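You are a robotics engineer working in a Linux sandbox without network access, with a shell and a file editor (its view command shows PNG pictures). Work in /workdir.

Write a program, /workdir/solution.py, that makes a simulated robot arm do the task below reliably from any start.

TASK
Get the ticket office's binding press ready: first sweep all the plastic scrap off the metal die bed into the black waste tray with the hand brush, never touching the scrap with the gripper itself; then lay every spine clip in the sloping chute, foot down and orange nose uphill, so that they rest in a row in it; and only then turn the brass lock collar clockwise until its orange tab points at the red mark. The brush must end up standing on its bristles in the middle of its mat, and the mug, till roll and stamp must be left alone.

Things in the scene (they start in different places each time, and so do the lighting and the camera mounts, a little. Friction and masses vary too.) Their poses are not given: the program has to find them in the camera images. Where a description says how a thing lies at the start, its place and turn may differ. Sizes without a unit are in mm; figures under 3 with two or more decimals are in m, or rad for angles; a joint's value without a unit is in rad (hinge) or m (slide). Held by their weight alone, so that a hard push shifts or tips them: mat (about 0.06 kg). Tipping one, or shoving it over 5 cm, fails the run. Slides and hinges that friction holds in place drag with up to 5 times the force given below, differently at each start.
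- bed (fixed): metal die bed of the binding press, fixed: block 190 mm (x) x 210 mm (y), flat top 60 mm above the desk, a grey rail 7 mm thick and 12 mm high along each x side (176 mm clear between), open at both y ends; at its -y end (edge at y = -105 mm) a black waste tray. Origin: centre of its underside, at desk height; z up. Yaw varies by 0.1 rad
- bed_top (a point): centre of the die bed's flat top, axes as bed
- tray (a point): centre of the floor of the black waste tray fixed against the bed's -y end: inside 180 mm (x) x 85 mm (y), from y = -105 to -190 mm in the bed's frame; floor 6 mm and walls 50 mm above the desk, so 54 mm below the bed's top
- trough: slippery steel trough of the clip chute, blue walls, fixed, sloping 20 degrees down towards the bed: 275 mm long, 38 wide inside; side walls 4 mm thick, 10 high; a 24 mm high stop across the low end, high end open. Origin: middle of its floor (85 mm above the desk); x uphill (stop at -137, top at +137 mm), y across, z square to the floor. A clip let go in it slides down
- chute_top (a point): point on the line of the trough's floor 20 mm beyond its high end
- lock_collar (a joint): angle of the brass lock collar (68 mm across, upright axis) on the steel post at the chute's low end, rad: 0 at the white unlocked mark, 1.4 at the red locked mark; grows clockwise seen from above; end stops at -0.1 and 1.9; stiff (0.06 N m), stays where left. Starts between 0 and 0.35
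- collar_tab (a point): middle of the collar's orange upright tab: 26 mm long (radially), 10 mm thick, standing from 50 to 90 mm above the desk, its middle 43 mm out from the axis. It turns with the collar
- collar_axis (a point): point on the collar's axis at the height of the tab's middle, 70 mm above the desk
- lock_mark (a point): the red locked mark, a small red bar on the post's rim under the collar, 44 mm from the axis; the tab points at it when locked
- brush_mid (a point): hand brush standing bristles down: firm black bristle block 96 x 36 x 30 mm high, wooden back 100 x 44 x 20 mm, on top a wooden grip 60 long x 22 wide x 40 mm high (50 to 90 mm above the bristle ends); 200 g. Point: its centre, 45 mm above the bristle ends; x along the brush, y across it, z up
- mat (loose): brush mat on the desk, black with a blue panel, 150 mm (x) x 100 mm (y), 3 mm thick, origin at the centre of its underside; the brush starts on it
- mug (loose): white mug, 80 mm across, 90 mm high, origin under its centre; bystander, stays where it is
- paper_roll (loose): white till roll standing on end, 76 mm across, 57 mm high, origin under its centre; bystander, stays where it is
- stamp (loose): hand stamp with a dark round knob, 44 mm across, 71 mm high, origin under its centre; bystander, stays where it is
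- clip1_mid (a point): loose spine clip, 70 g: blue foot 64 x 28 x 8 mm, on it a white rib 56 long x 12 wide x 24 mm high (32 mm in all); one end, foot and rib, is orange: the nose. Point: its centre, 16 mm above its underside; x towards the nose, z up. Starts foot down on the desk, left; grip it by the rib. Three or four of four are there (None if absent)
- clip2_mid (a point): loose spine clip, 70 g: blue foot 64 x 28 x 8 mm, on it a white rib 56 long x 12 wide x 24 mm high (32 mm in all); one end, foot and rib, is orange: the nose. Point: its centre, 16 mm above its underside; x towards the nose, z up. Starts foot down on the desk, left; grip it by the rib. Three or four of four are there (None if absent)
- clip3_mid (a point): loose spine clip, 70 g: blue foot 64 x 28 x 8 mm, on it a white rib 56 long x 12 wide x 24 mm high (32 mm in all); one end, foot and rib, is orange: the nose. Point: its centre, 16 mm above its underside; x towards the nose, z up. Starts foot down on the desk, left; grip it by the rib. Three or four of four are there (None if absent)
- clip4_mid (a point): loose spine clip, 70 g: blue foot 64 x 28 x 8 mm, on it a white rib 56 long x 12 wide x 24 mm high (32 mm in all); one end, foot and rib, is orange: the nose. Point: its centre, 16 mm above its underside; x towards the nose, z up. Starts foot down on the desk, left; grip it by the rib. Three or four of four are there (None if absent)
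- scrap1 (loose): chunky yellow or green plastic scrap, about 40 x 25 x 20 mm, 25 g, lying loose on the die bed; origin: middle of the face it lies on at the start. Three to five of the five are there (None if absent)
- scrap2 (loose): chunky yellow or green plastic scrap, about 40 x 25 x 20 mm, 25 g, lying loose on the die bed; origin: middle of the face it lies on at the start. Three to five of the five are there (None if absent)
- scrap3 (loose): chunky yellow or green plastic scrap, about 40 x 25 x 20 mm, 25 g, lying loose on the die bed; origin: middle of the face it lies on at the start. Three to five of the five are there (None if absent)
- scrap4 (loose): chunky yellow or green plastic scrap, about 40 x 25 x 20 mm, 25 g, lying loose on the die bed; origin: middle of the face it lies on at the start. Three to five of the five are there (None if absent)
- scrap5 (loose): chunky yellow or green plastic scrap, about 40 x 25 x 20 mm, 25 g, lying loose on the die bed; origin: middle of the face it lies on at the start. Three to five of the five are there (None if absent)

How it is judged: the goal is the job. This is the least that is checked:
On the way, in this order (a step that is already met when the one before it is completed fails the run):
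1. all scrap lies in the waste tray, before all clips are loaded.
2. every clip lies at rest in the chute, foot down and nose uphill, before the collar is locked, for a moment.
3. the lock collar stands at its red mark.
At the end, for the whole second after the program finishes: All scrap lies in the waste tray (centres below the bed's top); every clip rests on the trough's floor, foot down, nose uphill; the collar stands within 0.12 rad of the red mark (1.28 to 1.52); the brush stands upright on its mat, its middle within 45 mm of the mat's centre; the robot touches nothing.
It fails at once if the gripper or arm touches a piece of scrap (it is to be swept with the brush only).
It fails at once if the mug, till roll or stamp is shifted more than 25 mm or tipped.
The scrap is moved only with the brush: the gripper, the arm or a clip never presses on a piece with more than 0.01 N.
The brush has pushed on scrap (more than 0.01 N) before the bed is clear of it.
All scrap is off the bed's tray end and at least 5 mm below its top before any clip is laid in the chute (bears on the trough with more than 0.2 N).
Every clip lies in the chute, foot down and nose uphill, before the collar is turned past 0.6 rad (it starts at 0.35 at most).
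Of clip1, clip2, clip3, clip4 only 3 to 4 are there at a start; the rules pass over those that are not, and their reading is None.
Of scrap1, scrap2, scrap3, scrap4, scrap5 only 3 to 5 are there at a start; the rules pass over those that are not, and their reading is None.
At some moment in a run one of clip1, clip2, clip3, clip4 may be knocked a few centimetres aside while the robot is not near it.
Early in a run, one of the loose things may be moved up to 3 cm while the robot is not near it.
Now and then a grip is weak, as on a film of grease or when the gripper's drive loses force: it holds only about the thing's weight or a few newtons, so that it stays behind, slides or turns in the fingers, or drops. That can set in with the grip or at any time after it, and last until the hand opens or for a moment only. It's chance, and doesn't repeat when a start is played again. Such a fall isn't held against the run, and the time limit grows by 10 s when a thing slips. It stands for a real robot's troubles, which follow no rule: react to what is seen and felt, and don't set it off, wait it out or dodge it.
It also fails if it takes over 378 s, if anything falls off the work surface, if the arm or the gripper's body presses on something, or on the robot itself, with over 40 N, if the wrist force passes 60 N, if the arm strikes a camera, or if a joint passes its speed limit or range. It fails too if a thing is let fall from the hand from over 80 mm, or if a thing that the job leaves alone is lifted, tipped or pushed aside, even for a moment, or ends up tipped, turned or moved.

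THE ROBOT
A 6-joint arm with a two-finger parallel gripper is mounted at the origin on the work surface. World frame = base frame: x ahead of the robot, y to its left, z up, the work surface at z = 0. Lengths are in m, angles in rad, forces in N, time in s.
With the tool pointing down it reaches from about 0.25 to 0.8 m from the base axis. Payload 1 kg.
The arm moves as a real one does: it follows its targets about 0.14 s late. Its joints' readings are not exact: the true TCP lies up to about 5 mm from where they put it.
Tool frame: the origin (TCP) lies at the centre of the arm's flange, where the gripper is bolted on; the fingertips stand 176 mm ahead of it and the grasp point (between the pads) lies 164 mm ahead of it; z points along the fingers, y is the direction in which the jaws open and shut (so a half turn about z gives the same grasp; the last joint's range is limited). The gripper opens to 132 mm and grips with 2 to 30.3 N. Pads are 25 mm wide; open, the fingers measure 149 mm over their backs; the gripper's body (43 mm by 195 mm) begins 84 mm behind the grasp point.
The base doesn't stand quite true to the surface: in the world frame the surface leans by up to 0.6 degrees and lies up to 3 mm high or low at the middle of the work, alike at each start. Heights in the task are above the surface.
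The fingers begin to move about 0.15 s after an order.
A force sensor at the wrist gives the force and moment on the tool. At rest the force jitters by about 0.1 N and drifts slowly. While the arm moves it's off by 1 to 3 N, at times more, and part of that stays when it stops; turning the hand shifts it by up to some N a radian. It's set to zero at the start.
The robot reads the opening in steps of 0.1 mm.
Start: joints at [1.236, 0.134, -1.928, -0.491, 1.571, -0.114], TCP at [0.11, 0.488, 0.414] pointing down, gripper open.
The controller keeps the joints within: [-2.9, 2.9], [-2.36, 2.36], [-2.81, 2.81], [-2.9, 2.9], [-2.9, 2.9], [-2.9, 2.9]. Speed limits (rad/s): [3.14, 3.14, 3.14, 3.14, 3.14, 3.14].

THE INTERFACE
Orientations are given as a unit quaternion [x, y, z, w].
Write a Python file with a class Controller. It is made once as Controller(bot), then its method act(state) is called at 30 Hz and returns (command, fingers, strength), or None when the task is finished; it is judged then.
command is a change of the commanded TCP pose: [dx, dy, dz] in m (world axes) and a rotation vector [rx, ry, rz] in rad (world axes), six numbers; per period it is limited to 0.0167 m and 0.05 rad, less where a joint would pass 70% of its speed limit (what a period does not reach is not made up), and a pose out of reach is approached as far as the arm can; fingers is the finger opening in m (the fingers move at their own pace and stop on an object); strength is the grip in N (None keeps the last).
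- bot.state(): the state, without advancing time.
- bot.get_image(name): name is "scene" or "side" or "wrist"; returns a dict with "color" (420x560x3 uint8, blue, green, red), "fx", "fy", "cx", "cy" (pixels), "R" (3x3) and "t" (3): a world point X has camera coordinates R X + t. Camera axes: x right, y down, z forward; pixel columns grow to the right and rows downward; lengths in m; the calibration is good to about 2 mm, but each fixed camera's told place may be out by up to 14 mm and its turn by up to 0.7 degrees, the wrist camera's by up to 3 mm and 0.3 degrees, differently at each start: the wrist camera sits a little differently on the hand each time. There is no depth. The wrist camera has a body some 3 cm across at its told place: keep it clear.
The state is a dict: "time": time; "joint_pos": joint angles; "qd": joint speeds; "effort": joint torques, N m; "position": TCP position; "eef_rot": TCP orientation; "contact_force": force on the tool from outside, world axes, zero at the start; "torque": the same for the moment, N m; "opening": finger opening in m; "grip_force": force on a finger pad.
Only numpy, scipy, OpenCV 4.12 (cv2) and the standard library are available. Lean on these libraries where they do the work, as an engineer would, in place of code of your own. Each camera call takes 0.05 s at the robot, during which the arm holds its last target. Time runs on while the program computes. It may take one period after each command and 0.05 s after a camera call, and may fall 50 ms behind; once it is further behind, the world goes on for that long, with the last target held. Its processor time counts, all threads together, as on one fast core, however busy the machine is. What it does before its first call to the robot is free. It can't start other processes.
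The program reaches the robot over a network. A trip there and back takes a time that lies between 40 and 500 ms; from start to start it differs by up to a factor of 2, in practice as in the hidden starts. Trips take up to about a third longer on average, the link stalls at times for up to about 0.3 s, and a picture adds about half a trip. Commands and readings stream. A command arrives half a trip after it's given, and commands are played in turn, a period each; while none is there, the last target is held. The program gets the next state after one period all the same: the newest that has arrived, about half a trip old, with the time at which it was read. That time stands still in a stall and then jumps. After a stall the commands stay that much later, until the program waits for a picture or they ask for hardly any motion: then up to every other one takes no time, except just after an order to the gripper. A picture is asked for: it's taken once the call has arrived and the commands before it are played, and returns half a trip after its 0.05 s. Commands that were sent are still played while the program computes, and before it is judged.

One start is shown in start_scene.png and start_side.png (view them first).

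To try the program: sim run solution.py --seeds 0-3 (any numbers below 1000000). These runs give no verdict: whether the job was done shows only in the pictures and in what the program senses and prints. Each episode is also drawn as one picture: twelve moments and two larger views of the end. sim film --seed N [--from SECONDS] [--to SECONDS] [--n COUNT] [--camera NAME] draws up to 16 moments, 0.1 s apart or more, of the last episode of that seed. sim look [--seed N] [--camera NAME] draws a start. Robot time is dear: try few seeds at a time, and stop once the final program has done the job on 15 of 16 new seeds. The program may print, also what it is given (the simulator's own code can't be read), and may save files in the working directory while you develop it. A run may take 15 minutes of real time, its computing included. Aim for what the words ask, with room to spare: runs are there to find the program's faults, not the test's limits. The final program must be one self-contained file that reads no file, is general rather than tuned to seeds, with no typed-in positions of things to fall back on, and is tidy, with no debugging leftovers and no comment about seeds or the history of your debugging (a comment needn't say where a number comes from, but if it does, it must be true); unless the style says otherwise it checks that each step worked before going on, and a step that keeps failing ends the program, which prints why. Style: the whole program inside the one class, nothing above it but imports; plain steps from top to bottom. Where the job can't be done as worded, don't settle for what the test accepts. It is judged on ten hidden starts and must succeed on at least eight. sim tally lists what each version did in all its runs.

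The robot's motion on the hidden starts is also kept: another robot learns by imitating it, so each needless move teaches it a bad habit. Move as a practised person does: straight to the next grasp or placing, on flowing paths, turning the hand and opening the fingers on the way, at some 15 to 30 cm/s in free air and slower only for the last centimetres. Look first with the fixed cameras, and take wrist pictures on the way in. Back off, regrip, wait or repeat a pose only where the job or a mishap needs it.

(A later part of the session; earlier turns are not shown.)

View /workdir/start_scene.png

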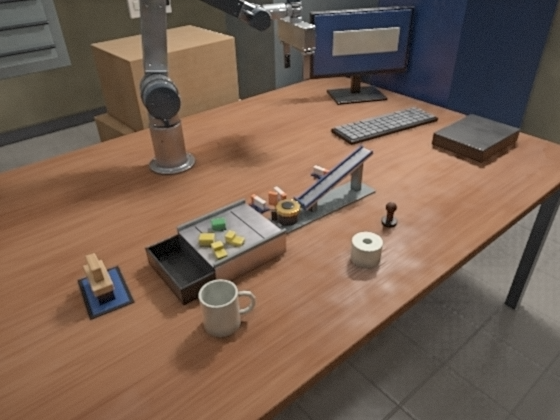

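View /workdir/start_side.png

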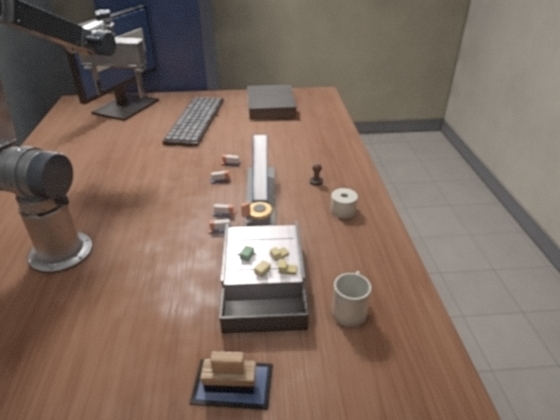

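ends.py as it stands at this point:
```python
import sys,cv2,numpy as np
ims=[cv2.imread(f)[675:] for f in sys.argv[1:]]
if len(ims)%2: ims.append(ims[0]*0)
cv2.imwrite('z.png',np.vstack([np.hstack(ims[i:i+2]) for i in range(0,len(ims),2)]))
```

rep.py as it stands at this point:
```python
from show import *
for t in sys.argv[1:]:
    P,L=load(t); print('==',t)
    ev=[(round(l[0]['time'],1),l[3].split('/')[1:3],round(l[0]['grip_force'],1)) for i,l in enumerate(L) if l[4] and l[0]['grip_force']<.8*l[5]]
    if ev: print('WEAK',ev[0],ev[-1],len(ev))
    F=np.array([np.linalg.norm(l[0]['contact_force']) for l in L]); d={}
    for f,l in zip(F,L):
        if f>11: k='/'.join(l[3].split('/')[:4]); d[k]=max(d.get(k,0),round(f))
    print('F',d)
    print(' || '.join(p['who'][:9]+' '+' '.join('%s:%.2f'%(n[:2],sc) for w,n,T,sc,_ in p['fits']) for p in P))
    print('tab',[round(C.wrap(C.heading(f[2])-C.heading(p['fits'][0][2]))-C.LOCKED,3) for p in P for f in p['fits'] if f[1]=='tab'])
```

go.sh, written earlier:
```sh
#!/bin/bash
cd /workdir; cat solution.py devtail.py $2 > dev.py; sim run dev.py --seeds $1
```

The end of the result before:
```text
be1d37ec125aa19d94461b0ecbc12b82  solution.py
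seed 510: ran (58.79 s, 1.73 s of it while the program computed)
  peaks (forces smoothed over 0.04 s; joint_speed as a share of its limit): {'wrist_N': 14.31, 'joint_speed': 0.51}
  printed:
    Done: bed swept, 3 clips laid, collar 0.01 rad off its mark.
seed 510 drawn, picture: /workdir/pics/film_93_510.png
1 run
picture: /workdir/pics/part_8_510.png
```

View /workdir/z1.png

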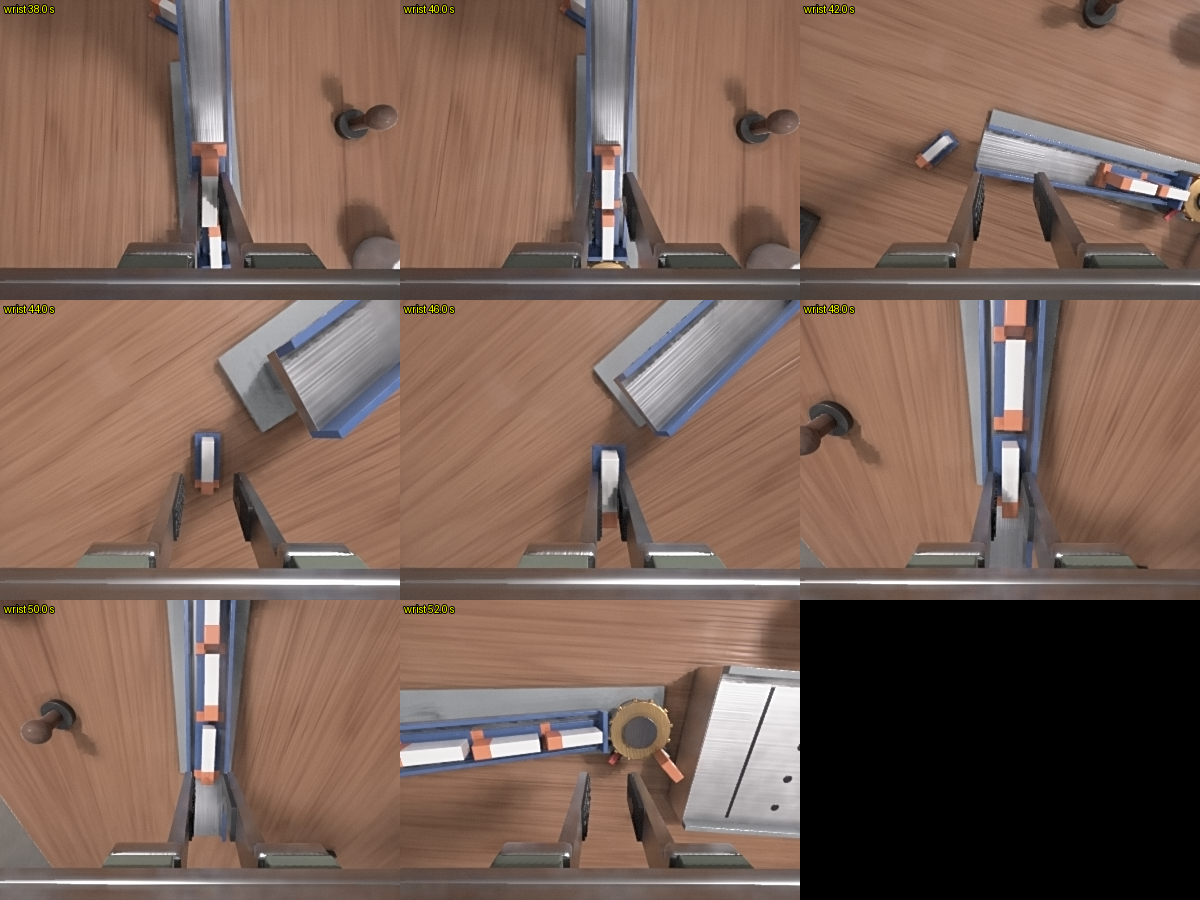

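```bash
cd /workdir && sim run solution.py --seeds 600-603; python3 ends.py $(ls pics/film_*_60[0-3].png)
```

View /workdir/z.png

```text
seed 600: ran (62.52 s, 2.41 s of it while the program computed)
  peaks (forces smoothed over 0.04 s; joint_speed as a share of its limit): {'wrist_N': 5.62, 'joint_speed': 0.49}
  printed:
    Done: bed swept, 4 clips laid, collar 0.03 rad off its mark.
seed 601: ran (53.23 s, 1.71 s of it while the program computed)
  peaks (forces smoothed over 0.04 s; joint_speed as a share of its limit): {'wrist_N': 10.41, 'joint_speed': 0.48}
  printed:
    Done: bed swept, 3 clips laid, collar 0.01 rad off its mark.
seed 602: ran (54.23 s, 1.66 s of it while the program computed)
  peaks (forces smoothed over 0.04 s; joint_speed as a share of its limit): {'wrist_N': 7.76, 'joint_speed': 0.57}
  printed:
    Done: bed swept, 3 clips laid, collar 0.00 rad off its mark.
seed 603: ran (57.71 s, 1.97 s of it while the program computed)
  peaks (forces smoothed over 0.04 s; joint_speed as a share of its limit): {'wrist_N': 6.71, 'joint_speed': 0.55}
  printed:
    The clip is not where it should be: looking for it.
    Done: bed swept, 3 clips laid, collar 0.04 rad off its mark.
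seed 600 drawn, picture: /workdir/pics/film_97_600.png
seed 601 drawn, picture: /workdir/pics/film_97_601.png
seed 602 drawn, picture: /workdir/pics/film_97_602.png
seed 603 drawn, picture: /workdir/pics/film_97_603.png
4 run
```

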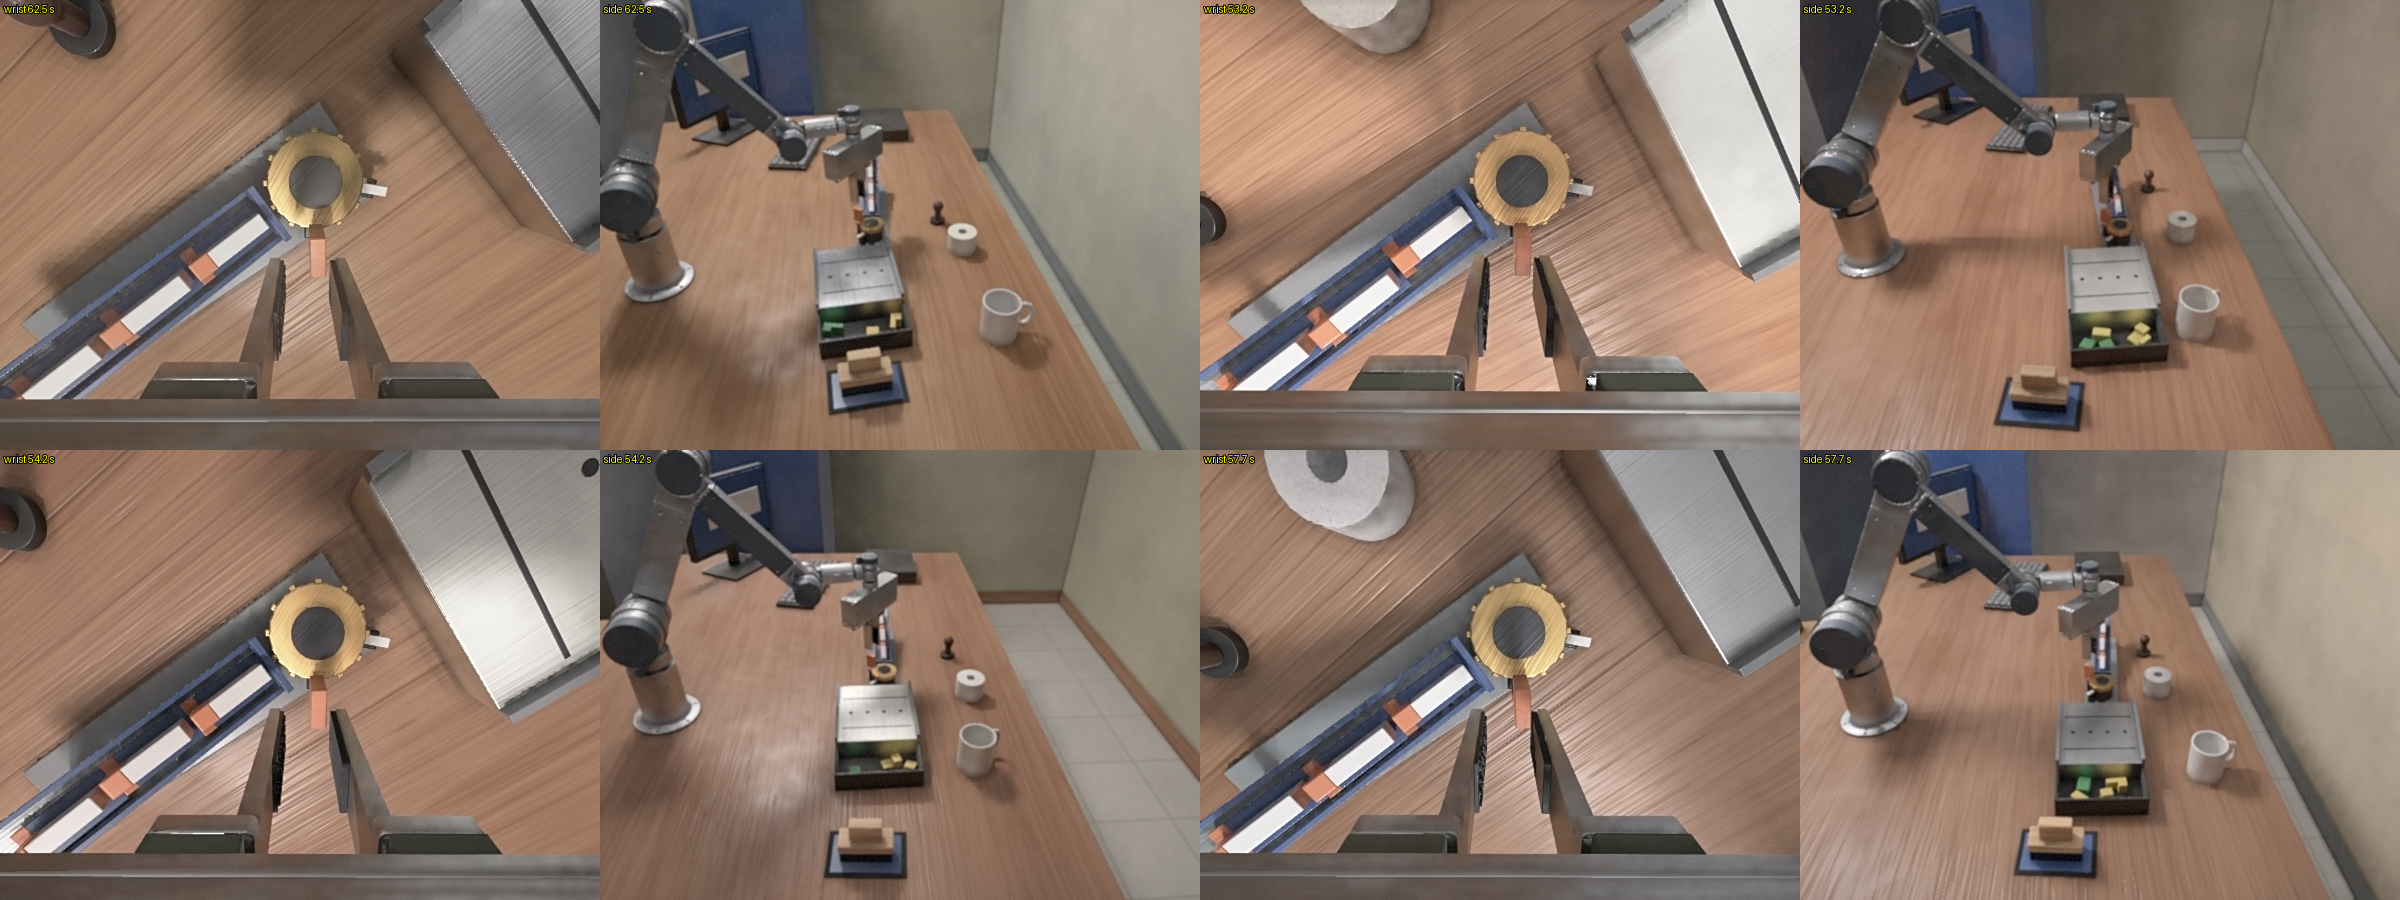

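```bash
cd /workdir && sim run solution.py --seeds 604-607; python3 ends.py $(ls pics/film_*_60[4-7].png)
```

View /workdir/z.png

```text
seed 604: ran (63.13 s, 1.69 s of it while the program computed)
  peaks (forces smoothed over 0.04 s; joint_speed as a share of its limit): {'wrist_N': 5.85, 'joint_speed': 0.49}
  printed:
    Done: bed swept, 4 clips laid, collar 0.02 rad off its mark.
seed 605: ran (63.13 s, 1.9 s of it while the program computed)
  peaks (forces smoothed over 0.04 s; joint_speed as a share of its limit): {'wrist_N': 12.35, 'joint_speed': 0.52}
  printed:
    Done: bed swept, 4 clips laid, collar 0.00 rad off its mark.
seed 606: ran (54.11 s, 1.82 s of it while the program computed)
  peaks (forces smoothed over 0.04 s; joint_speed as a share of its limit): {'wrist_N': 4.47, 'joint_speed': 0.53}
  printed:
    Done: bed swept, 3 clips laid, collar 0.02 rad off its mark.
seed 607: ran (56.58 s, 1.52 s of it while the program computed)
  peaks (forces smoothed over 0.04 s; joint_speed as a share of its limit): {'wrist_N': 5.81, 'joint_speed': 0.47}
  printed:
    Done: bed swept, 3 clips laid, collar 0.01 rad off its mark.
seed 604 drawn, picture: /workdir/pics/film_101_604.png
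seed 605 drawn, picture: /workdir/pics/film_101_605.png
seed 606 drawn, picture: /workdir/pics/film_101_606.png
seed 607 drawn, picture: /workdir/pics/film_101_607.png
4 run
```

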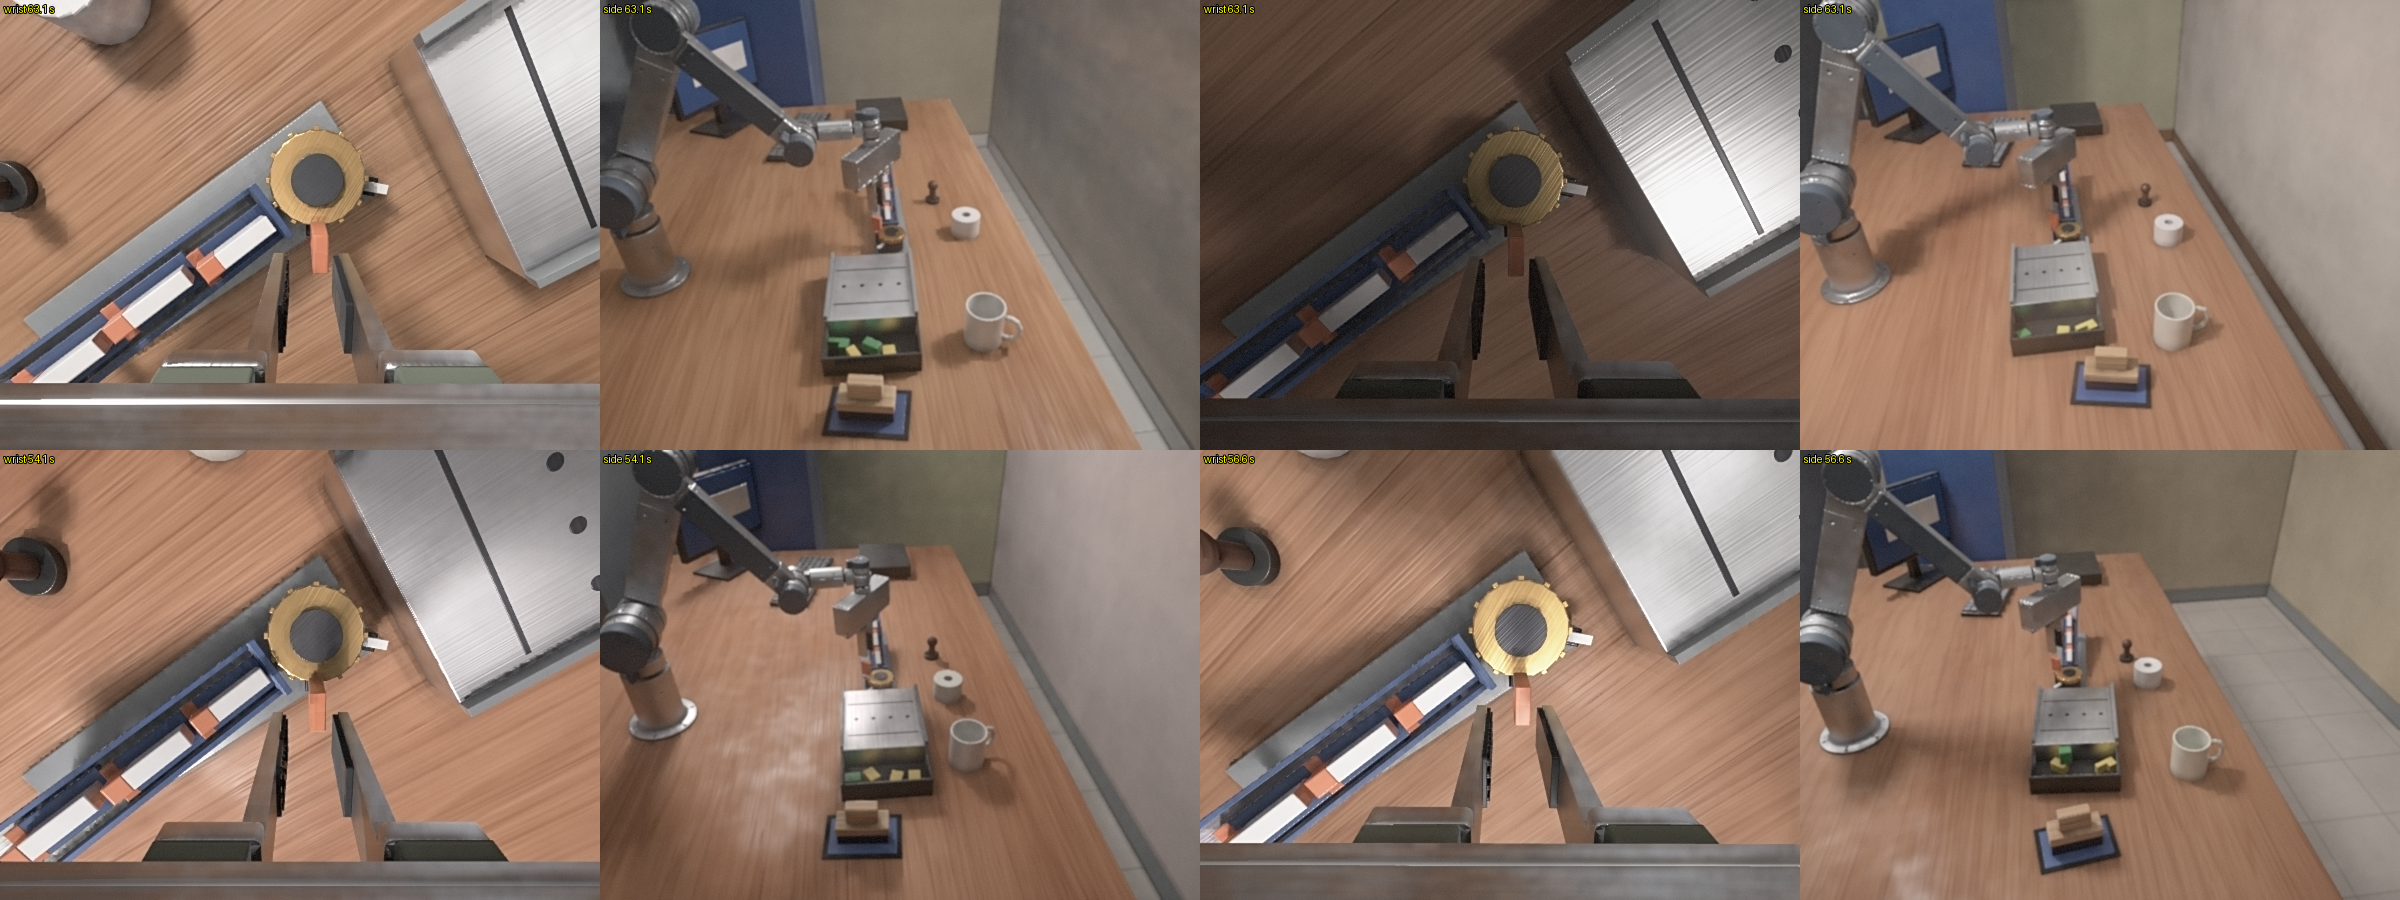

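```bash
cd /workdir && sim run solution.py --seeds 608-611; python3 ends.py $(ls pics/film_*_60[89].png pics/film_*_61[01].png)
```

View /workdir/z.png

```text
seed 608: ran (67.81 s, 2.56 s of it while the program computed)
  peaks (forces smoothed over 0.04 s; joint_speed as a share of its limit): {'wrist_N': 10.28, 'joint_speed': 0.48}
  printed:
    The clip is not where it should be: looking for it.
    Done: bed swept, 4 clips laid, collar 0.01 rad off its mark.
seed 609: ran (61.36 s, 2.6 s of it while the program computed)
  peaks (forces smoothed over 0.04 s; joint_speed as a share of its limit): {'wrist_N': 8.1, 'joint_speed': 0.52}
  printed:
    Done: bed swept, 4 clips laid, collar 0.03 rad off its mark.
seed 610: ran (54.93 s, 1.42 s of it while the program computed)
  peaks (forces smoothed over 0.04 s; joint_speed as a share of its limit): {'wrist_N': 5.83, 'joint_speed': 0.5}
  printed:
    Done: bed swept, 3 clips laid, collar 0.00 rad off its mark.
seed 611: ran (54.95 s, 2.83 s of it while the program computed)
  peaks (forces smoothed over 0.04 s; joint_speed as a share of its limit): {'wrist_N': 55.38, 'joint_speed': 0.51}
  printed:
    Done: bed swept, 3 clips laid, collar 0.04 rad off its mark.
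seed 608 drawn, picture: /workdir/pics/film_105_608.png
seed 609 drawn, picture: /workdir/pics/film_105_609.png
seed 610 drawn, picture: /workdir/pics/film_105_610.png
seed 611 drawn, picture: /workdir/pics/film_105_611.png
4 run
```

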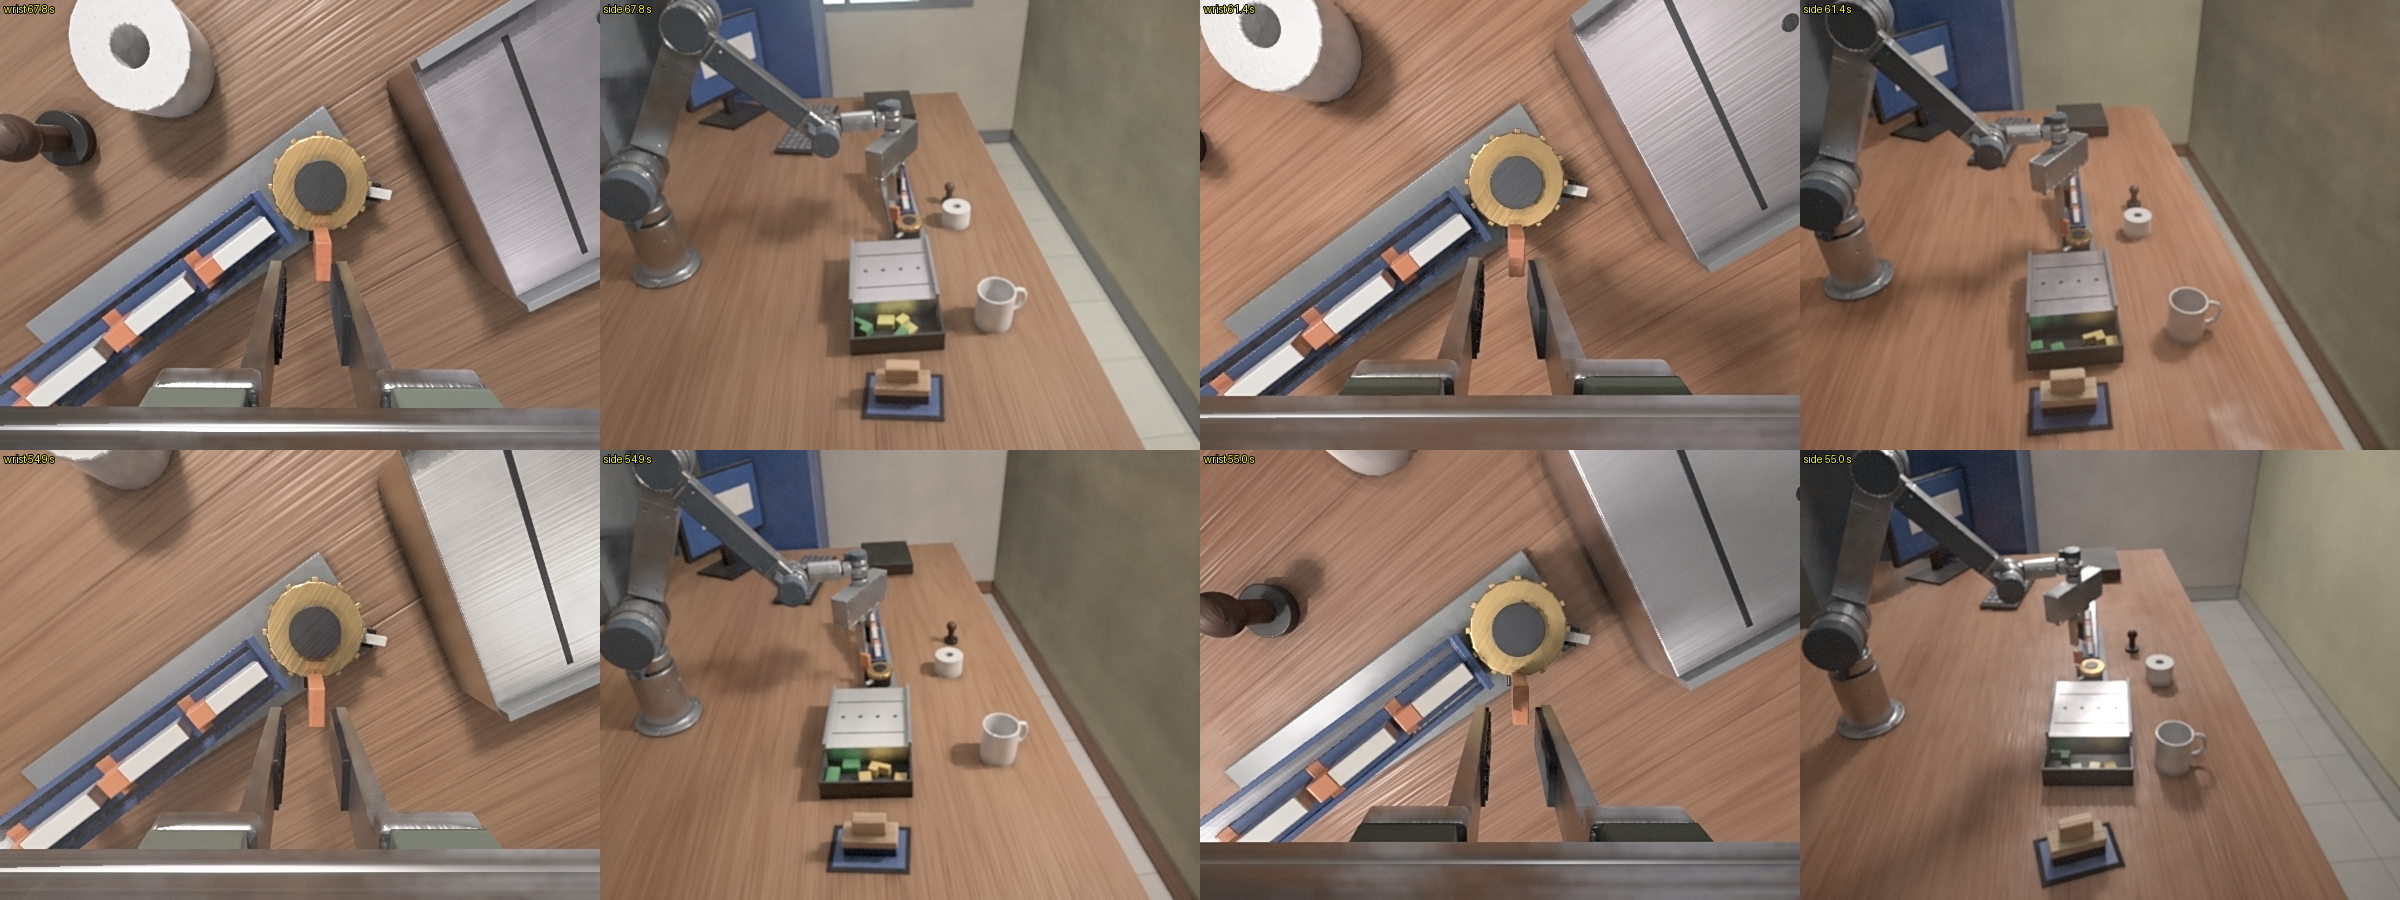

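```bash
cd /workdir && for a in 6 20 36; do sim film --seed 611 --from $a --to $((a+15)) --n 16 --camera wrist; cp $(ls -t pics/part_* | head -1) k$a.png; done; ./go.sh 611; T=$(ls -t r | head -1); python3 rep.py ${T%.pkl}; python3 show.py ${T%.pkl} pf
```

View /workdir/z.png

```text
picture: /workdir/pics/part_9_611.png
picture: /workdir/pics/part_10_611.png
picture: /workdir/pics/part_11_611.png
seed 611: stopped at 52.98 s: the force at the wrist passed 60 N (52.98 s, 2.39 s of it while the program computed)
  peaks (forces smoothed over 0.04 s; joint_speed as a share of its limit): {'wrist_N': 62.61, 'joint_speed': 0.51}
  printed:
    tag 1.1958
seed 611 drawn, picture: /workdir/pics/film_106_611.png
1 run
== 1.1958
F {'load_chute/find_clip/travel/move': 59}
job be:0.59 ch:0.51 ma:0.52 cl:0.24 cl:0.41 cl:0.40 cl:0.19 cl:0.32 || job be:0.66 ch:0.61 ma:0.64 cl:0.40 cl:0.35 cl:0.35 || survey pa:0.79 || find_brus be:0.62 ma:0.63 br:0.50 br:0.59 br:0.49 ma:0.85 || sweep_bed br:0.53 br:0.50 be:0.77 ch:0.74 || sweep_bed br:0.58 br:0.56 be:0.76 ma:0.86 || put_brush br:0.61 ma:0.86 || find_clip cl:0.69 cl:0.44 cl:0.73 cl:0.47 || lay_clip ch:0.75 || lay_clip cl:0.73 ch:0.75 || find_clip cl:0.52 cl:0.70 cl:0.68 || lay_clip cl:0.71 ch:0.76 || find_clip cl:0.73 || lay_clip cl:0.77 ch:0.80 cl:0.29 || job cl:0.30 cl:0.19 cl:0.34 cl:0.19
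tab []
  0.00 clear_bed/find_brush/travel/move                     F [-0.5  0.4 -2.7] open 131.7..80.0 grip 0.0..0.0 [ 503.2 -429.6  143. ] [10.6  0. ]
  5.92 clear_bed/pick/travel/move                           F [-0.9 -1.5  0.7] open 80.0..50.0 grip 0.0..0.0 [ 498.1 -438.7   73. ] [9. 0.]
  7.38 clear_bed/pick/grip                                  F [-1.4  2.8  2.3] open 50.0..25.7 grip 0.0..1.7 [ 498.1 -438.7   73. ] [9. 0.]
  7.96 clear_bed/sweep_bed/travel/move                      F [-2.2 -2.6 -3.6] open 22.0..22.0 grip 11.8..11.9 [578.  -14.2 166. ] [-5.1  0. ]
 10.02 clear_bed/sweep_bed/move                             F [-1.3 -2.6 -2.1] open 22.0..21.9 grip 11.9..12.0 [ 505.1 -178.4  160. ] [-4.8  0. ]
 16.12 clear_bed/put_brush_back/travel/move                 F [-2.1 -2.  -2.3] open 21.9..21.9 grip 12.0..12.0 [ 501.8 -432.1   73. ] [11.7  0. ]
 18.48 clear_bed/put_brush_back/release/wait                F [-0.7 -0.6 -2.7] open 21.9..21.9 grip 12.0..12.0 [ 501.8 -432.1   73. ] [11.7  0. ]
 18.78 clear_bed/put_brush_back/move                        F [-1.  -0.5 -1.8] open 21.9..49.9 grip 0.0..0.0 [ 501.8 -432.1  128. ] [11.7  0. ]
 19.35 load_chute/find_clip/travel/move                     F [-2.2 -2.1  1.1] open 49.9..40.0 grip 0.0..0.0 [429.8 177.8 110. ] [-3.1  0. ]
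 22.40 load_chute/load_clip/pick/travel/move                F [-2.1 -0.2 -0.4] open 40.0..40.0 grip 0.0..0.0 [431.8 174.4  28. ] [-5.9  0. ]
 23.98 load_chute/load_clip/pick/grip                       F [-0.8 -1.1 -0.1] open 40.0..15.7 grip 0.0..0.0 [431.8 174.4  28. ] [-5.9  0. ]
 24.62 load_chute/load_clip/lay_clip/travel/move            F [-1.9 -0.4  4.1] open 11.9..11.9 grip 12.0..12.0 [561.1 172.5 107.7] [-91.6  20. ]
 26.36 load_chute/load_clip/lay_clip/move                   F [-2.7 -0.  -0.7] open 11.9..11.9 grip 12.0..12.0 [562.7 183.   81.4] [-90.9  20. ]
 27.78 load_chute/load_clip/lay_clip/release/wait           F [-2.2 -0.3 -1.1] open 11.9..11.9 grip 12.0..12.0 [562.7 183.   81.4] [-90.9  20. ]
 28.06 load_chute/load_clip/lay_clip/move                   F [-2.2 -0.2  0.4] open 11.9..22.0 grip 0.0..0.0 [562.4 165.9 128.4] [-90.9  20. ]
 28.79 load_chute/find_clip/travel/move                     F [-3.1  0.2 -0.8] open 22.0..40.0 grip 0.0..0.0 [414.7 296.6 110. ] [-10.3   0. ]
 30.87 load_chute/load_clip/pick/travel/move                F [-2.2 -0.3  0.1] open 40.0..40.0 grip 0.0..0.0 [415.4 296.5  28. ] [-10.2   0. ]
 32.46 load_chute/load_clip/pick/grip                       F [-1.4  1.   0.9] open 40.0..11.9 grip 0.0..4.3 [415.4 296.5  28. ] [-10.2   0. ]
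 33.09 load_chute/load_clip/lay_clip/travel/move            F [-2.1 -0.7  3.7] open 11.9..11.9 grip 12.0..12.0 [563.4 243.1 103.3] [-90.9  20. ]
 35.40 load_chute/load_clip/lay_clip/release/wait           F [-2.   0.2 -0.6] open 11.9..11.9 grip 12.0..12.0 [563.4 243.1 103.3] [-90.9  20. ]
 35.73 load_chute/load_clip/lay_clip/move                   F [-2.3  0.3 -1.2] open 11.9..22.0 grip 0.0..0.0 [563.1 226.  150.3] [-90.9  20. ]
 36.38 load_chute/find_clip/travel/move                     F [-2.7 -0.3 -0.1] open 22.0..40.0 grip 0.0..0.0 [446.6 427.1 110. ] [22.6  0. ]
 38.93 load_chute/load_clip/pick/travel/move                F [-1.8 -0.6 -0.9] open 40.0..40.0 grip 0.0..0.0 [448.  427.3  28. ] [23.  0.]
 40.44 load_chute/load_clip/pick/grip                       F [-1.5 -0.9  0.4] open 40.0..15.7 grip 0.0..0.0 [448.  427.3  28. ] [23.  0.]
 41.02 load_chute/load_clip/lay_clip/travel/move            F [-0.1 -1.9 -2.2] open 11.9..11.9 grip 12.0..12.0 [565.9 303.2 125.2] [ 88.5 -20. ]
 43.26 load_chute/load_clip/lay_clip/release/wait           F [-0.2 -0.4 -1.1] open 11.9..11.9 grip 12.0..12.0 [565.9 303.2 125.2] [ 88.5 -20. ]
 43.56 load_chute/load_clip/lay_clip/move                   F [ 0.8  0.2 -1.3] open 11.9..22.0 grip 0.0..0.0 [565.4 286.1 172.1] [ 88.5 -20. ]
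 44.14 load_chute/find_clip/travel/move                     F [-28.2 -14.6  49.3] open 22.0..40.0 grip 0.0..0.0 [535.8 305.9 125.1] [87.7  0. ]
0 0.3 side job bed 558.9 -116.7 0.0 -0.09 s0.59 | chute 581.6 294.7 0.0 1.55 s0.51 | mat 515.8 -428.3 0.0 0.20 s0.52 | clip 466.3 168.8 0.0 -0.01 s0.24 | clip 430.8 307.8 0.0 2.90 s0.41 | clip 464.0 446.5 0.0 -0.31 s0.40 | clip 602.2 502.3 0.0 -0.10 s0.19 | clip 550.4 294.3 0.0 -1.59 s0.32
1 0.8 scene job bed 546.3 -79.2 0.0 -0.10 s0.66 | chute 560.5 285.6 0.0 1.56 s0.61 | mat 503.2 -429.6 0.0 0.18 s0.64 | clip 409.5 307.0 0.0 2.94 s0.40 | clip 426.7 183.5 0.0 3.09 s0.35 | clip 425.2 433.7 0.0 -2.37 s0.35
2 1.1 wrist survey pads 1.9 0.3 -0.9 0.00 s0.79
3 6.4 wrist find_brush bed 545.7 -78.5 0.0 -0.09 s0.62 | mat 501.7 -432.1 0.0 0.20 s0.63 | brush 497.6 -440.9 3.0 0.05 s0.50 | brush 498.2 -438.7 3.0 0.16 s0.59 | brush 499.7 -444.1 3.0 0.35 s0.49 | mat 501.7 -432.0 0.0 0.20 s0.85
4 10.4 wrist sweep_bed brush 573.9 -19.9 96.2 -0.09 s0.53 | brush 573.1 -19.9 89.9 -0.09 s0.50 | bed 546.0 -81.6 0.0 -0.09 s0.77 | chute 563.5 280.0 0.0 1.54 s0.74
5 16.6 wrist sweep_bed brush 505.6 -178.3 88.0 -0.08 s0.58 | brush 504.6 -179.0 80.8 -0.08 s0.56 | bed 545.4 -80.0 0.0 -0.09 s0.76 | mat 502.2 -432.4 0.0 0.21 s0.86
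6 19.7 wrist put_brush_back brush 501.7 -432.7 3.0 0.22 s0.61 | mat 502.2 -432.2 0.0 0.21 s0.86
7 22.9 wrist find_clip clip 414.4 297.2 0.0 2.97 s0.69 | clip 434.3 422.1 0.0 -2.74 s0.44 | clip 430.9 174.4 0.0 3.03 s0.73 | clip 429.3 419.4 0.0 -2.75 s0.47
8 26.8 wrist lay_clip chute 564.5 280.9 0.0 1.55 s0.75
9 29.3 wrist lay_clip clip 562.2 182.0 49.1 1.53 s0.73 | chute 563.9 280.6 0.0 1.56 s0.75
10 31.3 wrist find_clip clip 433.7 422.0 0.0 -2.73 s0.52 | clip 414.8 296.8 0.0 2.96 s0.70 | clip 446.4 427.4 0.0 0.39 s0.68
11 36.9 wrist lay_clip clip 561.9 241.1 70.6 1.55 s0.71 | chute 565.3 280.6 0.0 1.55 s0.76
12 39.3 wrist find_clip clip 448.0 427.7 0.0 0.40 s0.73
13 44.7 wrist lay_clip clip 565.8 301.4 92.6 1.57 s0.77 | chute 566.6 280.5 0.0 1.55 s0.80 | clip 322.3 567.1 0.0 -1.97 s0.29
14 45.3 side job clip 496.2 83.6 0.0 3.00 s0.30 | clip 604.1 505.2 0.0 -0.17 s0.19 | clip 546.5 280.7 0.0 1.58 s0.34 | clip 460.9 -25.1 0.0 -2.37 s0.19
```

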